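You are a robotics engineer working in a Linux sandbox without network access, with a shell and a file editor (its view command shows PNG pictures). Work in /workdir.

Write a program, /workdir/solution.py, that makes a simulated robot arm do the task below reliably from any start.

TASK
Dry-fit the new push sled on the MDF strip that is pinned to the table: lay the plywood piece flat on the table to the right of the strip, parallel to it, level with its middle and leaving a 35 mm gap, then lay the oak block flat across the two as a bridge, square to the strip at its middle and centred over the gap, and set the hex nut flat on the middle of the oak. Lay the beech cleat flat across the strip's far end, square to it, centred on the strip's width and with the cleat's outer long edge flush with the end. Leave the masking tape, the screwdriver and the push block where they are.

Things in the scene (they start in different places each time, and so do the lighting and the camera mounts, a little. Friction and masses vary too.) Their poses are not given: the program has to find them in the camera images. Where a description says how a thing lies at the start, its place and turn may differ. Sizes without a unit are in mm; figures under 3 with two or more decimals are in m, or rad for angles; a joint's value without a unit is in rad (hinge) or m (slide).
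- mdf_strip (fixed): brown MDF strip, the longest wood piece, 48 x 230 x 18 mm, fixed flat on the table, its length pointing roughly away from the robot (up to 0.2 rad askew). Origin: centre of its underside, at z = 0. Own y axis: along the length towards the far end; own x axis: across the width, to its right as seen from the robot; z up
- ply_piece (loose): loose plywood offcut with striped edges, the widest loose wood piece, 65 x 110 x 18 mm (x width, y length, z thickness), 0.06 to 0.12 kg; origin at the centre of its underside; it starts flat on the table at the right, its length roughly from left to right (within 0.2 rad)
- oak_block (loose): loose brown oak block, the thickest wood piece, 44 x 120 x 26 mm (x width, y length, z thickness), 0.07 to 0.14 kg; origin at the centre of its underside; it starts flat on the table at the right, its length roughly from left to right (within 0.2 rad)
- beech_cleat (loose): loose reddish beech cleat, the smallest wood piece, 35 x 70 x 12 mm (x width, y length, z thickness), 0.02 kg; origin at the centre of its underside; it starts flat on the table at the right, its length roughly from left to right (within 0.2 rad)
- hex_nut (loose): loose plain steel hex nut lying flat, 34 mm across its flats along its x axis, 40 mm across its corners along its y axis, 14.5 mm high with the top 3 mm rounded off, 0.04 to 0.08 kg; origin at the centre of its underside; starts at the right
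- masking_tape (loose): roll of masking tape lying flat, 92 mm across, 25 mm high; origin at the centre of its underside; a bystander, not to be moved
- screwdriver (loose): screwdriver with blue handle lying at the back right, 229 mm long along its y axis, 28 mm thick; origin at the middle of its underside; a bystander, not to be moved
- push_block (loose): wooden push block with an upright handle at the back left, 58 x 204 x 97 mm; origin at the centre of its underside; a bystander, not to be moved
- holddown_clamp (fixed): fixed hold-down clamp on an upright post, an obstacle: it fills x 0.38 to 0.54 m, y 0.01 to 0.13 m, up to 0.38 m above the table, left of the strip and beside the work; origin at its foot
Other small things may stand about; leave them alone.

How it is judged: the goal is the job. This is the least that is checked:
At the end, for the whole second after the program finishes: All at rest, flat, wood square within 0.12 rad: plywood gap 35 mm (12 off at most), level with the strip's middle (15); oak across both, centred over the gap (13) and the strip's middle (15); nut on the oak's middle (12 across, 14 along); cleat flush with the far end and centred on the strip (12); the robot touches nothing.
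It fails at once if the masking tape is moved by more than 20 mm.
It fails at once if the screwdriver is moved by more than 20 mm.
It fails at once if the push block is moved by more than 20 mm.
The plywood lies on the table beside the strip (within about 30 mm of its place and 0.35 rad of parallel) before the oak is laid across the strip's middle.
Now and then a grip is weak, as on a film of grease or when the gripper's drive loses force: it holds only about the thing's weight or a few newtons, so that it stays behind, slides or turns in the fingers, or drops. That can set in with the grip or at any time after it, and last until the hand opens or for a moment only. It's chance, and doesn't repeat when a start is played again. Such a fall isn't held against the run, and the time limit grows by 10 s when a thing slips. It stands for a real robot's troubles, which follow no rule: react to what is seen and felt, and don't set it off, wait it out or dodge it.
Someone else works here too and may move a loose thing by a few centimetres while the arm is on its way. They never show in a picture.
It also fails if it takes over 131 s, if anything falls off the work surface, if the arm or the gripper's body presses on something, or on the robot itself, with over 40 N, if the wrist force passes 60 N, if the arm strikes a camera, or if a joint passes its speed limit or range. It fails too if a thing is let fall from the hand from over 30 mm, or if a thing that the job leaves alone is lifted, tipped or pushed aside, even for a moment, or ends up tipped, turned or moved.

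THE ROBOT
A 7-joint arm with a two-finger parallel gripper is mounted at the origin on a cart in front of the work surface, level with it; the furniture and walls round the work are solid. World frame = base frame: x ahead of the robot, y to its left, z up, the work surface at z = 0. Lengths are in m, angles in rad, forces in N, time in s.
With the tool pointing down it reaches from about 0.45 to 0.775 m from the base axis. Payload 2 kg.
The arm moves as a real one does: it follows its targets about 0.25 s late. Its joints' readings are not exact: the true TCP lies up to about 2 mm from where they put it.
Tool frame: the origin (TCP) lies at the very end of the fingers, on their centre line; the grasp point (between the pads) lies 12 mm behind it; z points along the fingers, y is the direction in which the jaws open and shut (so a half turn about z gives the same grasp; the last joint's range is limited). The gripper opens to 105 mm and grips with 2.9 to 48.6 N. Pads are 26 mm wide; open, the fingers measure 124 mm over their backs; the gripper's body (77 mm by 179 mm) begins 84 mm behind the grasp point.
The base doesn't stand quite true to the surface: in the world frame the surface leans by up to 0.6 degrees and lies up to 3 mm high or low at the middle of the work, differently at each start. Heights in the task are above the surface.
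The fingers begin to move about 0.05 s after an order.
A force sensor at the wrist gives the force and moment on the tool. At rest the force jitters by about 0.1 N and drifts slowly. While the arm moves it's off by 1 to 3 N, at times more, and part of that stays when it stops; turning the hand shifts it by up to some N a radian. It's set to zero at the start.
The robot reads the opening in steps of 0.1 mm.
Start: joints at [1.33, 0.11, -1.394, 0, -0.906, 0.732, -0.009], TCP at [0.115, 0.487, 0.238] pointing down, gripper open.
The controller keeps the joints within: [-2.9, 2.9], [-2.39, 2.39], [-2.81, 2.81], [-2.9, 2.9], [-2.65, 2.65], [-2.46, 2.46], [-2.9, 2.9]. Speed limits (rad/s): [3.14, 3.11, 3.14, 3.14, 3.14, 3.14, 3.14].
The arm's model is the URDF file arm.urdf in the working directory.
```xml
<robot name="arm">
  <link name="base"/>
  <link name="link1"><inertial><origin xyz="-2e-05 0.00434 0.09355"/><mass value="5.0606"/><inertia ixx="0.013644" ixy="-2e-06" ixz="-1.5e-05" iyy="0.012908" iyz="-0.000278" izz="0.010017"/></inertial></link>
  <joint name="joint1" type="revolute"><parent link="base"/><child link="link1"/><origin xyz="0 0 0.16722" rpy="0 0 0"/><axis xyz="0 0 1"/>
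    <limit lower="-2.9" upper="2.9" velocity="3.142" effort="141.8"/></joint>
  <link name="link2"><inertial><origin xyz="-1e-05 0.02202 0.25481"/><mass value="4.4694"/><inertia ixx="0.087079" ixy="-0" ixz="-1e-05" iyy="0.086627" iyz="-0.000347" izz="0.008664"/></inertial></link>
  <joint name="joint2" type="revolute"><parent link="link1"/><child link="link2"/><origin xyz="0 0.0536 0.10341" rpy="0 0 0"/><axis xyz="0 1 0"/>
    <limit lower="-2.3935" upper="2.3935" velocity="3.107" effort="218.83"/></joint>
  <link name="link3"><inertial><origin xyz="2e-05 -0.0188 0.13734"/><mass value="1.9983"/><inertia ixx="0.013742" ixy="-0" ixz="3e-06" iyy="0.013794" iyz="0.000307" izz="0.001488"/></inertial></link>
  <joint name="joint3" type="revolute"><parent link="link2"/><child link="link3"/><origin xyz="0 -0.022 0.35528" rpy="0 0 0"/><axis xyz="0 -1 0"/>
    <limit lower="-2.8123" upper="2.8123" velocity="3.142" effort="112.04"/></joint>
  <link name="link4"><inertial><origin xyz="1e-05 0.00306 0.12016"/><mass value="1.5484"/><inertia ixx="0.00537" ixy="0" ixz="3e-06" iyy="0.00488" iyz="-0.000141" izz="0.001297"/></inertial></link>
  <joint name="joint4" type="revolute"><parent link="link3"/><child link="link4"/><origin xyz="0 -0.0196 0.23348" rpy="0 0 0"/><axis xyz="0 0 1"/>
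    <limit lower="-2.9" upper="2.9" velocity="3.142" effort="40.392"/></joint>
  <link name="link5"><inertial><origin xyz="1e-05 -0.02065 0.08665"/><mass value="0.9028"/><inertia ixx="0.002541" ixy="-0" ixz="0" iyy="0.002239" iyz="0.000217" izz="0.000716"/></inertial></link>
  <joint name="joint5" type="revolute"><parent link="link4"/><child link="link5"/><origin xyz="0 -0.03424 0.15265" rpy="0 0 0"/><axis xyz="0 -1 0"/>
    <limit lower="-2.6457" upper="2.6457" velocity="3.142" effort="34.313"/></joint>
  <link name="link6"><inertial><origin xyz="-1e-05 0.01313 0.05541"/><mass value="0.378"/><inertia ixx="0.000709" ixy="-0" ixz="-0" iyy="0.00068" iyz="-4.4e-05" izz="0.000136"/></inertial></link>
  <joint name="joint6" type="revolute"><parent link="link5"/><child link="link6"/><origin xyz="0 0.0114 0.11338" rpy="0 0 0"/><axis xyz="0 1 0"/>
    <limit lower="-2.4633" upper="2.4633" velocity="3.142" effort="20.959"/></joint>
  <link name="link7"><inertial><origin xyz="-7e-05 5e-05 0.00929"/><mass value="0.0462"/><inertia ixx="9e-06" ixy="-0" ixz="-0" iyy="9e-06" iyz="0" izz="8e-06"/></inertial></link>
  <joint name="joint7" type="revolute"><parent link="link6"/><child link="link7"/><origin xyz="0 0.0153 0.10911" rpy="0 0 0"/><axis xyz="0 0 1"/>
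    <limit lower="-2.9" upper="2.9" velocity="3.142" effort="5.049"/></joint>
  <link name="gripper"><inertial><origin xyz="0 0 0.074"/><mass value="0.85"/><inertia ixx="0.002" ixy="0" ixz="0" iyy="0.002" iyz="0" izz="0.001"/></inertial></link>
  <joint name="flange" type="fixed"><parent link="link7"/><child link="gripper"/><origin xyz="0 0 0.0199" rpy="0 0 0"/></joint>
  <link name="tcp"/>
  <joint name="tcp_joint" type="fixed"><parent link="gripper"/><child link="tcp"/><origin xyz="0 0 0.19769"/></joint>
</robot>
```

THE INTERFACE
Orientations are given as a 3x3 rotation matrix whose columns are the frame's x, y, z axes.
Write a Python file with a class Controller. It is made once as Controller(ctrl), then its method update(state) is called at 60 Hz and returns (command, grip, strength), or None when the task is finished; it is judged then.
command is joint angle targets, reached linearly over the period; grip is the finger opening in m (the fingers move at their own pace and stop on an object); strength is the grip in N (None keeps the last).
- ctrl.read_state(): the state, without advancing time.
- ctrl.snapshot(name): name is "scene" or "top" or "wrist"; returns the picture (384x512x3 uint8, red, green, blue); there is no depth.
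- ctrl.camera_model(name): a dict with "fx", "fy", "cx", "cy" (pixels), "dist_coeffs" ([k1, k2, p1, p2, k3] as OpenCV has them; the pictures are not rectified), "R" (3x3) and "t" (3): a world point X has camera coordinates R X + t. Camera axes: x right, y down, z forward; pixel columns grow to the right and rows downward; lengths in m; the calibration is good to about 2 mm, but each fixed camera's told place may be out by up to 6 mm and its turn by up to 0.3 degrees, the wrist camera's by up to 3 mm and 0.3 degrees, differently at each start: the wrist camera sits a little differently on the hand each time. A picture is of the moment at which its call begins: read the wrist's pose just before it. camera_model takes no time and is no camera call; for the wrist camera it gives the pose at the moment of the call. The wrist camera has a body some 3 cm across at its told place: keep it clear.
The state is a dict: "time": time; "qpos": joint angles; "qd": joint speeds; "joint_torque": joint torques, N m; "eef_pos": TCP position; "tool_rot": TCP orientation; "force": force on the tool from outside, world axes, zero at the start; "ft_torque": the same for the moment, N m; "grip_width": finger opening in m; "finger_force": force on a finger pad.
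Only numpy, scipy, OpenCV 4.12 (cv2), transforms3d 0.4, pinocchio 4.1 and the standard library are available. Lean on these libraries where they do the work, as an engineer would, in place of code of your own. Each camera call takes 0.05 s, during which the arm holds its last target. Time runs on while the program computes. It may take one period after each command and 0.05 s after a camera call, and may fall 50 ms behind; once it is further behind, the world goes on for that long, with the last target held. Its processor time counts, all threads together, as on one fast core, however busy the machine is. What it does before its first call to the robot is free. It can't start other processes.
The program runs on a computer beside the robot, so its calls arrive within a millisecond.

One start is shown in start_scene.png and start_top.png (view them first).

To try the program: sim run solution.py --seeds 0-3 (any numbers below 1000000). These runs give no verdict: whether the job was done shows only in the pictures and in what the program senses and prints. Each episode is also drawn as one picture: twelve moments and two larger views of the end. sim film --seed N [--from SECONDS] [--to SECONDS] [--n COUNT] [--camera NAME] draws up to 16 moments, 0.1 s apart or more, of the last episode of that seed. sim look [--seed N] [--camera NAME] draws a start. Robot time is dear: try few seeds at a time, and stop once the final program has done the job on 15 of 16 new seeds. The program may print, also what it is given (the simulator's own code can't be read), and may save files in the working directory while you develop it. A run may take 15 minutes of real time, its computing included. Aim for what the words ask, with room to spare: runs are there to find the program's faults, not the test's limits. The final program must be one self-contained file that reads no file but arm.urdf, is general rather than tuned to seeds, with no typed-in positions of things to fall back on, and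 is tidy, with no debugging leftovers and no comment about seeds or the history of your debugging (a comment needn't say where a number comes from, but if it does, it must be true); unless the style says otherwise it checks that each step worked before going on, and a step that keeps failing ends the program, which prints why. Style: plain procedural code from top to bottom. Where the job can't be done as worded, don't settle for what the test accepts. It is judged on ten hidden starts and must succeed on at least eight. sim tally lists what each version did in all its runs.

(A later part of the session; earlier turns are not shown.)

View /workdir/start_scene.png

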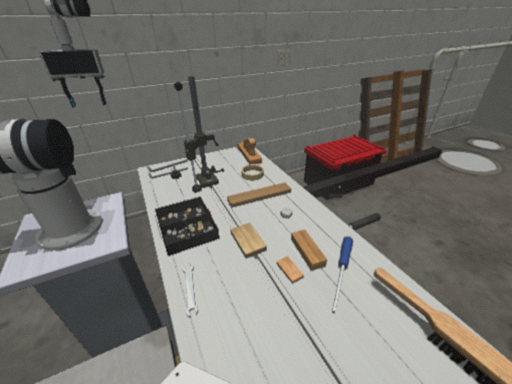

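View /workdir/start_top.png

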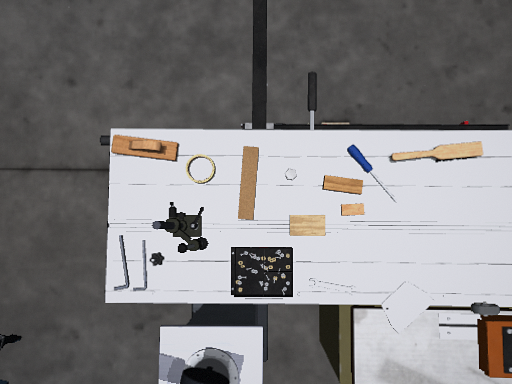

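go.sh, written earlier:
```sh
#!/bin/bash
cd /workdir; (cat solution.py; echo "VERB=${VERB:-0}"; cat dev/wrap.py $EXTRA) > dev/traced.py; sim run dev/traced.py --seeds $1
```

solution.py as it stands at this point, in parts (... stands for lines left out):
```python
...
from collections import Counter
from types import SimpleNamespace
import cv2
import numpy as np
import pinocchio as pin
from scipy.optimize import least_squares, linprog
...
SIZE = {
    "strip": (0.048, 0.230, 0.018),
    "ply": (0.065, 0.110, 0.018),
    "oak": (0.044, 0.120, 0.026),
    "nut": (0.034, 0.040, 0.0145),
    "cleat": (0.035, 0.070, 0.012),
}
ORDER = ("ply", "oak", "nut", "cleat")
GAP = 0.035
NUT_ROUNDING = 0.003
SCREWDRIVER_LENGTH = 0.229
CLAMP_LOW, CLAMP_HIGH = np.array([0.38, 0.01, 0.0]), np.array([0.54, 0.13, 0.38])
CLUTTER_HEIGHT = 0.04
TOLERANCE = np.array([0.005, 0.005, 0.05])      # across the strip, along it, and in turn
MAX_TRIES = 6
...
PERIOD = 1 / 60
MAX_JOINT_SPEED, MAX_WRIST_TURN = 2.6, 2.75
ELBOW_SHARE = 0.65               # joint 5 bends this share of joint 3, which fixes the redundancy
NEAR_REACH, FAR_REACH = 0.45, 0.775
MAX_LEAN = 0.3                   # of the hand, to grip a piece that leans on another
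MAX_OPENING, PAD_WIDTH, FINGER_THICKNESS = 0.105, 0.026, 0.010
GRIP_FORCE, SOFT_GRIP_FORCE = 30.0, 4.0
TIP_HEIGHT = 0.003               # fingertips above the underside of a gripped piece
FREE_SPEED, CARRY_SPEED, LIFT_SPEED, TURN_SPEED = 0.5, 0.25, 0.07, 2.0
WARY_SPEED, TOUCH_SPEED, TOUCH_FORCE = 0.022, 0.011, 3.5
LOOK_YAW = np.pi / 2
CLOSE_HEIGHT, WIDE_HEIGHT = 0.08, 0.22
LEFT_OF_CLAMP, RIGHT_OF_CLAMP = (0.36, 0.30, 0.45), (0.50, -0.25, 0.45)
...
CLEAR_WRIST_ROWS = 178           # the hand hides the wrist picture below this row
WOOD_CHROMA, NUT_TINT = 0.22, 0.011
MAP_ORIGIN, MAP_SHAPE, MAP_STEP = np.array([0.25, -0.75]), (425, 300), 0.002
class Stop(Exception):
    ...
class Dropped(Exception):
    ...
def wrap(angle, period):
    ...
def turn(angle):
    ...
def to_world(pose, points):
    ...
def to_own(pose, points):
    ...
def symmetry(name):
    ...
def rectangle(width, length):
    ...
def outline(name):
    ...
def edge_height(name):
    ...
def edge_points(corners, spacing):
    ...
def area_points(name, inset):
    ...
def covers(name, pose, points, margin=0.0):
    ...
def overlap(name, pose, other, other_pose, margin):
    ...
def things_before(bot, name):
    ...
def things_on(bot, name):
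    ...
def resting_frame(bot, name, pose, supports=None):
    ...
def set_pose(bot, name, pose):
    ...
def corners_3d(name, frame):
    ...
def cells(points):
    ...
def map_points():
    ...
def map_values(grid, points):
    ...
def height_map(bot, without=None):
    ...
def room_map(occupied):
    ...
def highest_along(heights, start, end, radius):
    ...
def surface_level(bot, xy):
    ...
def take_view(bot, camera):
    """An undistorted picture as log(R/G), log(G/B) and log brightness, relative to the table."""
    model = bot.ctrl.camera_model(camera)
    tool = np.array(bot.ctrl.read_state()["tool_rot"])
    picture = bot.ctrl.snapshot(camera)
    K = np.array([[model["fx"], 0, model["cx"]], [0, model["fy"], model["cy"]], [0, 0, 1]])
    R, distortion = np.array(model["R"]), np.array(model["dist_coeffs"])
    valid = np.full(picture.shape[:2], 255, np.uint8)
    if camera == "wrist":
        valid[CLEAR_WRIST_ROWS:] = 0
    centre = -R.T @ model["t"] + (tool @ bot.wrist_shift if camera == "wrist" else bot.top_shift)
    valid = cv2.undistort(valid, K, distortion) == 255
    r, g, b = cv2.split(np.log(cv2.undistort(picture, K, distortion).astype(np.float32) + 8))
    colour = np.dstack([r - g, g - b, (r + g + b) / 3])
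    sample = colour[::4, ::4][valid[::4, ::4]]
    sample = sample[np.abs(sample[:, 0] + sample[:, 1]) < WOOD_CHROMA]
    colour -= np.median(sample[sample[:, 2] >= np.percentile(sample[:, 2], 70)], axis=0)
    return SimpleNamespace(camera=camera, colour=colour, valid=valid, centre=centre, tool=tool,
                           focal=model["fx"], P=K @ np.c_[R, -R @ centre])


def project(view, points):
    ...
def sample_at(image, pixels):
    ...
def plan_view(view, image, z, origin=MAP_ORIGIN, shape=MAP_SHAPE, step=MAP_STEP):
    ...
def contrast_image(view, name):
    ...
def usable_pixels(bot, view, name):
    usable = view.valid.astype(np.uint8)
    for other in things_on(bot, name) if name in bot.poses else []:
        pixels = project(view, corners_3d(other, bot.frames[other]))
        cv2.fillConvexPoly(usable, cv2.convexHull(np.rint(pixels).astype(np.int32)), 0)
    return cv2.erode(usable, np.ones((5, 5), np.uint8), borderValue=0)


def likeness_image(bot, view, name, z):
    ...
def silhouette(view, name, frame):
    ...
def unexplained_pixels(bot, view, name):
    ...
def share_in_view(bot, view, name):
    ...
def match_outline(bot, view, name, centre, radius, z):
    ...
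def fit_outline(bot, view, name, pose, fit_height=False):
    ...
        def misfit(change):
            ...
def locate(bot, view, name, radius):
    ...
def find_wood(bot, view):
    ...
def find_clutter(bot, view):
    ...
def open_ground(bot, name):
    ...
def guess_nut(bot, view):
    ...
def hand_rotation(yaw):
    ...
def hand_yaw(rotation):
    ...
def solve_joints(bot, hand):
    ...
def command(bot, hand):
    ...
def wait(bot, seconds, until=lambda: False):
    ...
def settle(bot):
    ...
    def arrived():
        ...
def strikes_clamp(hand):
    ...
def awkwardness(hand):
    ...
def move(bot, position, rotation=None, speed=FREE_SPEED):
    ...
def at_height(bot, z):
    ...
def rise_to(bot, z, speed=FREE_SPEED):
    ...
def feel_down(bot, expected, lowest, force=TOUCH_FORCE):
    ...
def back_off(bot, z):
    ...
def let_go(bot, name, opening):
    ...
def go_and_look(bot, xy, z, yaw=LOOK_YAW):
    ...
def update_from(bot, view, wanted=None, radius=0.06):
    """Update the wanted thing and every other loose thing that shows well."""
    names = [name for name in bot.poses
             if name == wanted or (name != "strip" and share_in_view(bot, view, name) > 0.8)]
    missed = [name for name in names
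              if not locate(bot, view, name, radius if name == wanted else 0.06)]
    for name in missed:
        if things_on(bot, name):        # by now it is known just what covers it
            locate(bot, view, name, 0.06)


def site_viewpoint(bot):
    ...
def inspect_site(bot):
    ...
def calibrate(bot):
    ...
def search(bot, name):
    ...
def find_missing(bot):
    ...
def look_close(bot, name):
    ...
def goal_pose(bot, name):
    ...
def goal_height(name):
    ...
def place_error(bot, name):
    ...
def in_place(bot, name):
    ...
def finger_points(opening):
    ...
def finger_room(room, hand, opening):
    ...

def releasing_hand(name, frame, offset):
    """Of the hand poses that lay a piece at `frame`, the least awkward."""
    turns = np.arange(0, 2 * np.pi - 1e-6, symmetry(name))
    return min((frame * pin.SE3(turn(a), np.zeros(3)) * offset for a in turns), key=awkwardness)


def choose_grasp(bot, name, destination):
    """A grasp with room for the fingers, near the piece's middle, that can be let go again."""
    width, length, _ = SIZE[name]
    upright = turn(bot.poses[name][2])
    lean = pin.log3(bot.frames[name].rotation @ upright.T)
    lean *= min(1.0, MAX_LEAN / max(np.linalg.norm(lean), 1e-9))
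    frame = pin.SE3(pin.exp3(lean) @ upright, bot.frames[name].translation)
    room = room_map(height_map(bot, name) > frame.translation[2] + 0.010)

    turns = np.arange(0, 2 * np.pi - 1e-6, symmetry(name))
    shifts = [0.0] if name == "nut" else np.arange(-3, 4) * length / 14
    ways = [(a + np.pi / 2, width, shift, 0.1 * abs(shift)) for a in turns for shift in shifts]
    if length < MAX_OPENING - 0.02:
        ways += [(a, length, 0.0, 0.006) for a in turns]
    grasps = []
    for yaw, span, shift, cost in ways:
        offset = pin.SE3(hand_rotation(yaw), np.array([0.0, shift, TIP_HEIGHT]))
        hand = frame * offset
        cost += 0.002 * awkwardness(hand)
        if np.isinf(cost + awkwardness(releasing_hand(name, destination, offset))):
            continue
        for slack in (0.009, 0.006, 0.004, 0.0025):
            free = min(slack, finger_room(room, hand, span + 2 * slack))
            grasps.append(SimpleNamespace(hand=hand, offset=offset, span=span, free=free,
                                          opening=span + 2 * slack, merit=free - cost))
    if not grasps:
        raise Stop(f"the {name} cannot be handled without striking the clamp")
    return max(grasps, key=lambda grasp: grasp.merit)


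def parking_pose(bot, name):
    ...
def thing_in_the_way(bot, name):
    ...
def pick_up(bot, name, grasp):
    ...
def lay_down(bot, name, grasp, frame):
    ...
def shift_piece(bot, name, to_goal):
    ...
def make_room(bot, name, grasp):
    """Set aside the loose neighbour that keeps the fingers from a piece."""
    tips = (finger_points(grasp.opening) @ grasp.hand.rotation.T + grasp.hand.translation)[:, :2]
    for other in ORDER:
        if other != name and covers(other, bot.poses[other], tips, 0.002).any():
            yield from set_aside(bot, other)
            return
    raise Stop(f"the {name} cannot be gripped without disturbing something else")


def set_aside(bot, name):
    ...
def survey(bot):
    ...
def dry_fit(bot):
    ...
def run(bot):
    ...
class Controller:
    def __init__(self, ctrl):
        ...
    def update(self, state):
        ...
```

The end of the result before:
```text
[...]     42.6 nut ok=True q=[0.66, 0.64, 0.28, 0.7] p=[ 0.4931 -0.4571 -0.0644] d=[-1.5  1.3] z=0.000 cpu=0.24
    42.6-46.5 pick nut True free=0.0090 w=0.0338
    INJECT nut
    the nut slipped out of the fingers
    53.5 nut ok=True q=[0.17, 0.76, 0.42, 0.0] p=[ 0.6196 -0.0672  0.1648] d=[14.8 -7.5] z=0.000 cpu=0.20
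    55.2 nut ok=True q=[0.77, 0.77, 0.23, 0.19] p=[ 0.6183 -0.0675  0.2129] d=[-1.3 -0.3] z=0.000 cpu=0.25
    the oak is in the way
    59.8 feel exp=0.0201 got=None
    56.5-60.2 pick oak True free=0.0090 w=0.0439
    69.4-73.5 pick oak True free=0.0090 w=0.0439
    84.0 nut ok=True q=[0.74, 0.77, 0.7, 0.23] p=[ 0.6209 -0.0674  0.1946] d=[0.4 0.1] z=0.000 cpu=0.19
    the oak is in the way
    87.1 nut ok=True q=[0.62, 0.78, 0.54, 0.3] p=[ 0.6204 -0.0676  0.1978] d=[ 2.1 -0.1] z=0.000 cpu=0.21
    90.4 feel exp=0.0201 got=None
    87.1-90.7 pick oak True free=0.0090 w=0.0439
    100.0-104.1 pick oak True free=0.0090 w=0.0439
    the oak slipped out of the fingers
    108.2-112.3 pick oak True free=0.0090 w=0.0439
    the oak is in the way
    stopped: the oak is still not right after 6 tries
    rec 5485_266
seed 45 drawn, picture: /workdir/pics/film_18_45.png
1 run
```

```bash
cd /workdir; python3 - <<'E'
s=open('solution.py').read()
def rep(a,b):
    global s
    assert s.count(a)==1,a
    s=s.replace(a,b)
def between(a,b,new):
    global s
    i=s.index(a); j=s.index(b,i); s=s[:i]+new+s[j:]
rep("def choose_grasp",'''def ways_to_grip(name):
    """Hand yaw in the piece's frame, shift from its middle, and a cost that favours the plain way."""
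    length = SIZE[name][1]
    if name == "nut":
        return [(yaw, shift, 0.5 * abs(shift) + 0.01 * abs(wrap(yaw - np.pi / 2, np.pi / 3)))
                for yaw in np.radians(np.arange(0, 360, 10)) for shift in (0.0, -0.005, 0.005)]
    ways = [(yaw, shift, 0.1 * abs(shift))
            for yaw in (np.pi / 2, -np.pi / 2) for shift in np.arange(-3, 4) * length / 14]
    if length < MAX_OPENING - 0.02:
        ways += [(0.0, 0.0, 0.006), (np.pi, 0.0, 0.006)]
    return ways


def choose_grasp''')
rep("""    width, length, _ = SIZE[name]
    upright""","    upright")
between("\n    turns = np.arange(0, 2 * np.pi - 1e-6, symmetry(name))\n    shifts","        hand = frame * offset",'''    grasps = []
    for yaw, shift, cost in ways_to_grip(name):
        offset = pin.SE3(hand_rotation(yaw), turn(yaw) @ [shift, 0.0, TIP_HEIGHT])
        span = np.ptp(outline(name) @ offset.rotation[:2, 1])
''')
rep("""            yield from set_aside(bot, other)
            return
""","""            yield from set_aside(bot, other)
            yield from find_missing(bot)
            if ORDER.index(other) < ORDER.index(name):      # the neighbour goes back first
                yield from set_aside(bot, name)
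            return
""")
rep("""    valid = cv2.undistort(valid, K, distortion) == 255
""","""    valid = cv2.erode(cv2.undistort(valid, K, distortion), np.ones((3, 3)), borderValue=0) == 255
""")
rep("share_in_view(bot, view, name) > 0.8","share_in_view(bot, view, name) > 0.87")
rep("""    return cv2.erode(usable, np.ones((5, 5), np.uint8), borderValue=0)""","""    return cv2.erode(usable, np.ones((3, 3), np.uint8))""")
rep("cv2.fillConvexPoly(usable, cv2.convexHull(np.rint(pixels).astype(np.int32)), 0)","""hull = cv2.convexHull(np.rint(pixels).astype(np.int32))
        cv2.fillConvexPoly(usable, hull, 0)
        cv2.polylines(usable, [hull], True, 0, 2)""")
open('solution.py','w').write(s)
E
EXTRA="dev/fault.py dev/fc.py" dev/go.sh 45; dev/go.sh 100-103
```

```text
seed 45: ran (82.6 s, 3.02 s of it while the program computed)
  peaks (forces smoothed over 0.04 s; joint_speed as a share of its limit): {'wrist_N': 14.38, 'joint_speed': 0.71}
  printed:
    7.6 strip ok=True q=[0.98] p=[ 0.5494 -0.0291 -1.4832] d=[-6.   3.3] z=0.000 cpu=0.01
    cal [-0.002   0.0007 -0.0028] [-0.0067  0.0058  0.    ] [ 0.5486 -0.0265 -1.4833]
    10.2 nut ok=True q=[0.64, 0.64, 0.26, 0.14] p=[ 0.4946 -0.4579  0.856 ] d=[-1.8  0.2] z=0.000 cpu=0.21
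    12.0-15.6 pick ply True free=0.0090 w=0.0648
    25.6-29.9 pick oak True free=0.0090 w=0.0439
    42.6 nut ok=True q=[0.75, 0.56, 0.17, 0.4] p=[ 0.4936 -0.4575  0.9075] d=[-1.   0.4] z=0.000 cpu=0.23
    42.6-46.6 pick nut True free=0.0090 w=0.0339
    INJECT nut
    the nut slipped out of the fingers
    53.5 nut ok=True q=[0.12, 0.72, 0.15, 0.0] p=[ 0.6205 -0.0639  0.9305] d=[15.5 -4.5] z=0.000 cpu=0.19
    55.2 nut ok=True q=[0.76, 0.79, 0.16, 0.49] p=[ 0.6192 -0.0647  0.9331] d=[-1.3 -0.8] z=0.000 cpu=0.24
    55.2-59.5 pick nut True free=0.0020 w=0.0339
    69.1-72.7 pick cleat True free=0.0090 w=0.0347
    ply is in place: off by -0.2 mm across the strip, -1.8 mm along it, -0.004 rad
    oak is in place: off by -2.9 mm across the strip, +0.9 mm along it, +0.002 rad
    nut is in place: off by -2.2 mm across the strip, +0.2 mm along it, +0.000 rad
    cleat is in place: off by +0.9 mm across the strip, +2.0 mm along it, -0.003 rad
    rec 5486_265
seed 45 drawn, picture: /workdir/pics/film_19_45.png
1 run
seed 100: ran (66.57 s, 2.5 s of it while the program computed)
  peaks (forces smoothed over 0.04 s; joint_speed as a share of its limit): {'wrist_N': 12.96, 'joint_speed': 0.61}
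  printed:
    7.5 strip ok=True q=[0.97] p=[ 0.5722 -0.0414 -1.4422] d=[3.  7.3] z=0.000 cpu=0.01
    cal [-0.0018  0.0002 -0.004 ] [0.0031 0.0101 0.    ] [ 0.5723 -0.0386 -1.4419]
    10.1 nut ok=True q=[0.52, 0.74, 0.0, 0.09] p=[ 0.5321 -0.4828  0.7983] d=[-3.2 -2.7] z=0.000 cpu=0.19
    11.9-15.6 pick ply True free=0.0090 w=0.0648
    26.1-30.4 pick oak True free=0.0090 w=0.0439
    40.5 nut ok=True q=[0.64, 0.76, 0.57, 0.37] p=[ 0.5339 -0.4828  0.7241] d=[ 1.7 -0. ] z=0.000 cpu=0.23
    40.5-44.6 pick nut True free=0.0090 w=0.0342
    54.4-58.1 pick cleat True free=0.0090 w=0.0347
    64.6 cleat ok=True q=[0.76, 0.78, 0.72, 0.49] p=[ 0.6712 -0.0263  0.1251] d=[ 2.2 -0.2] z=0.018 cpu=0.17
    ply is in place: off by -0.0 mm across the strip, -1.3 mm along it, -0.001 rad
    oak is in place: off by +1.0 mm across the strip, +1.2 mm along it, -0.001 rad
    nut is in place: off by -2.3 mm across the strip, +1.2 mm along it, +0.000 rad
    cleat is in place: off by +0.5 mm across the strip, +2.2 mm along it, -0.004 rad
    rec 5723_386
seed 101: ran (72.52 s, 4.27 s of it while the program computed)
  peaks (forces smoothed over 0.04 s; joint_speed as a share of its limit): {'wrist_N': 14.49, 'joint_speed': 0.61}
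  printed:
    cal [-0.0022  0.0005 -0.0055] [-0.001   0.0025  0.    ] [ 0.6067 -0.0581 -1.5436]
    10.3 nut ok=True q=[0.59, 0.79, 0.16, 0.0] p=[ 0.6542 -0.2256  0.1108] d=[-1.2 -1.8] z=0.000 cpu=0.18
    12.1-16.0 pick ply True free=0.0090 w=0.0648
    26.4-30.5 pick oak True free=0.0090 w=0.0439
    42.2-46.2 pick nut True free=0.0090 w=0.0339
    55.3-58.8 pick cleat True free=0.0090 w=0.0347
    ply is in place: off by -0.5 mm across the strip, -1.6 mm along it, +0.003 rad
    oak is in place: off by +1.2 mm across the strip, +0.5 mm along it, +0.006 rad
    nut is in place: off by +0.8 mm across the strip, +0.3 mm along it, +0.000 rad
    cleat is in place: off by +0.9 mm across the strip, +1.8 mm along it, +0.015 rad
    rec 6067_581
seed 102: ran (68.17 s, 2.62 s of it while the program computed)
  peaks (forces smoothed over 0.04 s; joint_speed as a share of its limit): {'wrist_N': 14.48, 'joint_speed': 0.62}; upsets: ['ply_piece was moved 26 mm at 9.0 s']
  printed:
    cal [ 0.0011  0.0007 -0.0084] [-0.0072 -0.0031  0.    ] [ 0.5946 -0.0858 -1.6351]
    10.3 nut ok=True q=[0.6, 0.59, 0.0, 0.0] p=[ 0.4638 -0.5058  0.0681] d=[0.8 0.6] z=0.000 cpu=0.17
    the cleat is in the way
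    12.3-16.2 pick cleat True free=0.0090 w=0.0347
    24.0 ply ok=True q=[0.14, 1.0, 0.65, 0.62] p=[ 0.4903 -0.3907  2.9231] d=[-25.3   7.6] z=0.000 cpu=0.18
    25.0-28.9 pick ply True free=0.0090 w=0.0648
    39.8-43.8 pick oak True free=0.0090 w=0.0439
    54.0 nut ok=True q=[0.62, 0.52, 0.5, 0.64] p=[ 0.4634 -0.5056  0.0824] d=[-0.4  0.3] z=0.000 cpu=0.22
    54.0-58.1 pick nut True free=0.0090 w=0.0342
    ply is in place: off by -0.0 mm across the strip, -1.2 mm along it, +0.003 rad
    oak is in place: off by +0.7 mm across the strip, +0.3 mm along it, +0.005 rad
    nut is in place: off by +1.9 mm across the strip, +0.3 mm along it, +0.000 rad
    cleat is in place: off by +0.4 mm across the strip, +2.7 mm along it, +0.007 rad
    rec 5946_858
seed 103: ran (71.4 s, 4.03 s of it while the program computed)
  peaks (forces smoothed over 0.04 s; joint_speed as a share of its limit): {'wrist_N': 10.73, 'joint_speed': 0.61}; upsets: ['ply_piece was moved 18 mm at 9.5 s']
  printed:
    7.6 strip ok=True q=[0.73, 0.9, 0.9, 0.9] p=[ 0.5535 -0.064   1.6722] d=[ -0.4 -13.6] z=0.000 cpu=0.26
    cal [-0.0019  0.0019 -0.0074] [-0.001  -0.0103  0.    ] [ 0.5528 -0.0606 -1.4693]
    10.8 nut ok=True q=[0.69, 0.74, 0.12, 0.16] p=[ 0.4645 -0.5157  0.9339] d=[-0.8 -2.2] z=0.000 cpu=0.21
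    12.5 ply ok=True q=[0.38, 1.0, 0.72, 0.62] p=[ 0.495  -0.4034  3.0434] d=[ -1.3 -19.6] z=0.000 cpu=0.18
    16.9 feel exp=0.0000 got=-0.004152190594268124
    13.5-17.7 pick ply True free=0.0090 w=0.0648
    28.4-32.7 pick oak True free=0.0090 w=0.0439
    40.8 oak ok=True q=[0.79, 0.78, 0.58, 0.79] p=[ 0.558  -0.1029  0.1015] d=[ 1. -1.] z=0.018 cpu=0.21
    43.2 nut ok=True q=[0.67, 0.71, 0.16, 0.24] p=[ 0.4621 -0.5182  0.9462] d=[-2.4 -2.5] z=0.000 cpu=0.23
    43.2-47.2 pick nut True free=0.0090 w=0.0339
    55.6 oak ok=True q=[0.77, 0.78, 0.78, 0.54] p=[ 0.558  -0.1029  0.1013] d=[ 0. -0.] z=0.018 cpu=0.20
    57.4-61.0 pick cleat True free=0.0090 w=0.0347
    69.0 oak ok=True q=[0.76, 0.77, 0.76, 0.55] p=[ 0.558  -0.1029  0.1005] d=[-0. -0.] z=0.018 cpu=0.21
    69.6 oak ok=True q=[0.76, 0.76, 0.76, 0.53] p=[ 0.558  -0.1029  0.1006] d=[0. 0.] z=0.018 cpu=0.21
    ply is in place: off by -0.1 mm across the strip, -1.5 mm along it, -0.001 rad
    oak is in place: off by +1.1 mm across the strip, +0.9 mm along it, -0.001 rad
    nut is in place: off by -0.9 mm across the strip, +0.8 mm along it, +0.000 rad
    cleat is in place: off by +1.0 mm across the strip, +2.5 mm along it, +0.009 rad
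    rec 5528_606
seed 100 drawn, picture: /workdir/pics/film_23_100.png
seed 101 drawn, picture: /workdir/pics/film_23_101.png
seed 102 drawn, picture: /workdir/pics/film_23_102.png
seed 103 drawn, picture: /workdir/pics/film_23_103.png
4 run
```

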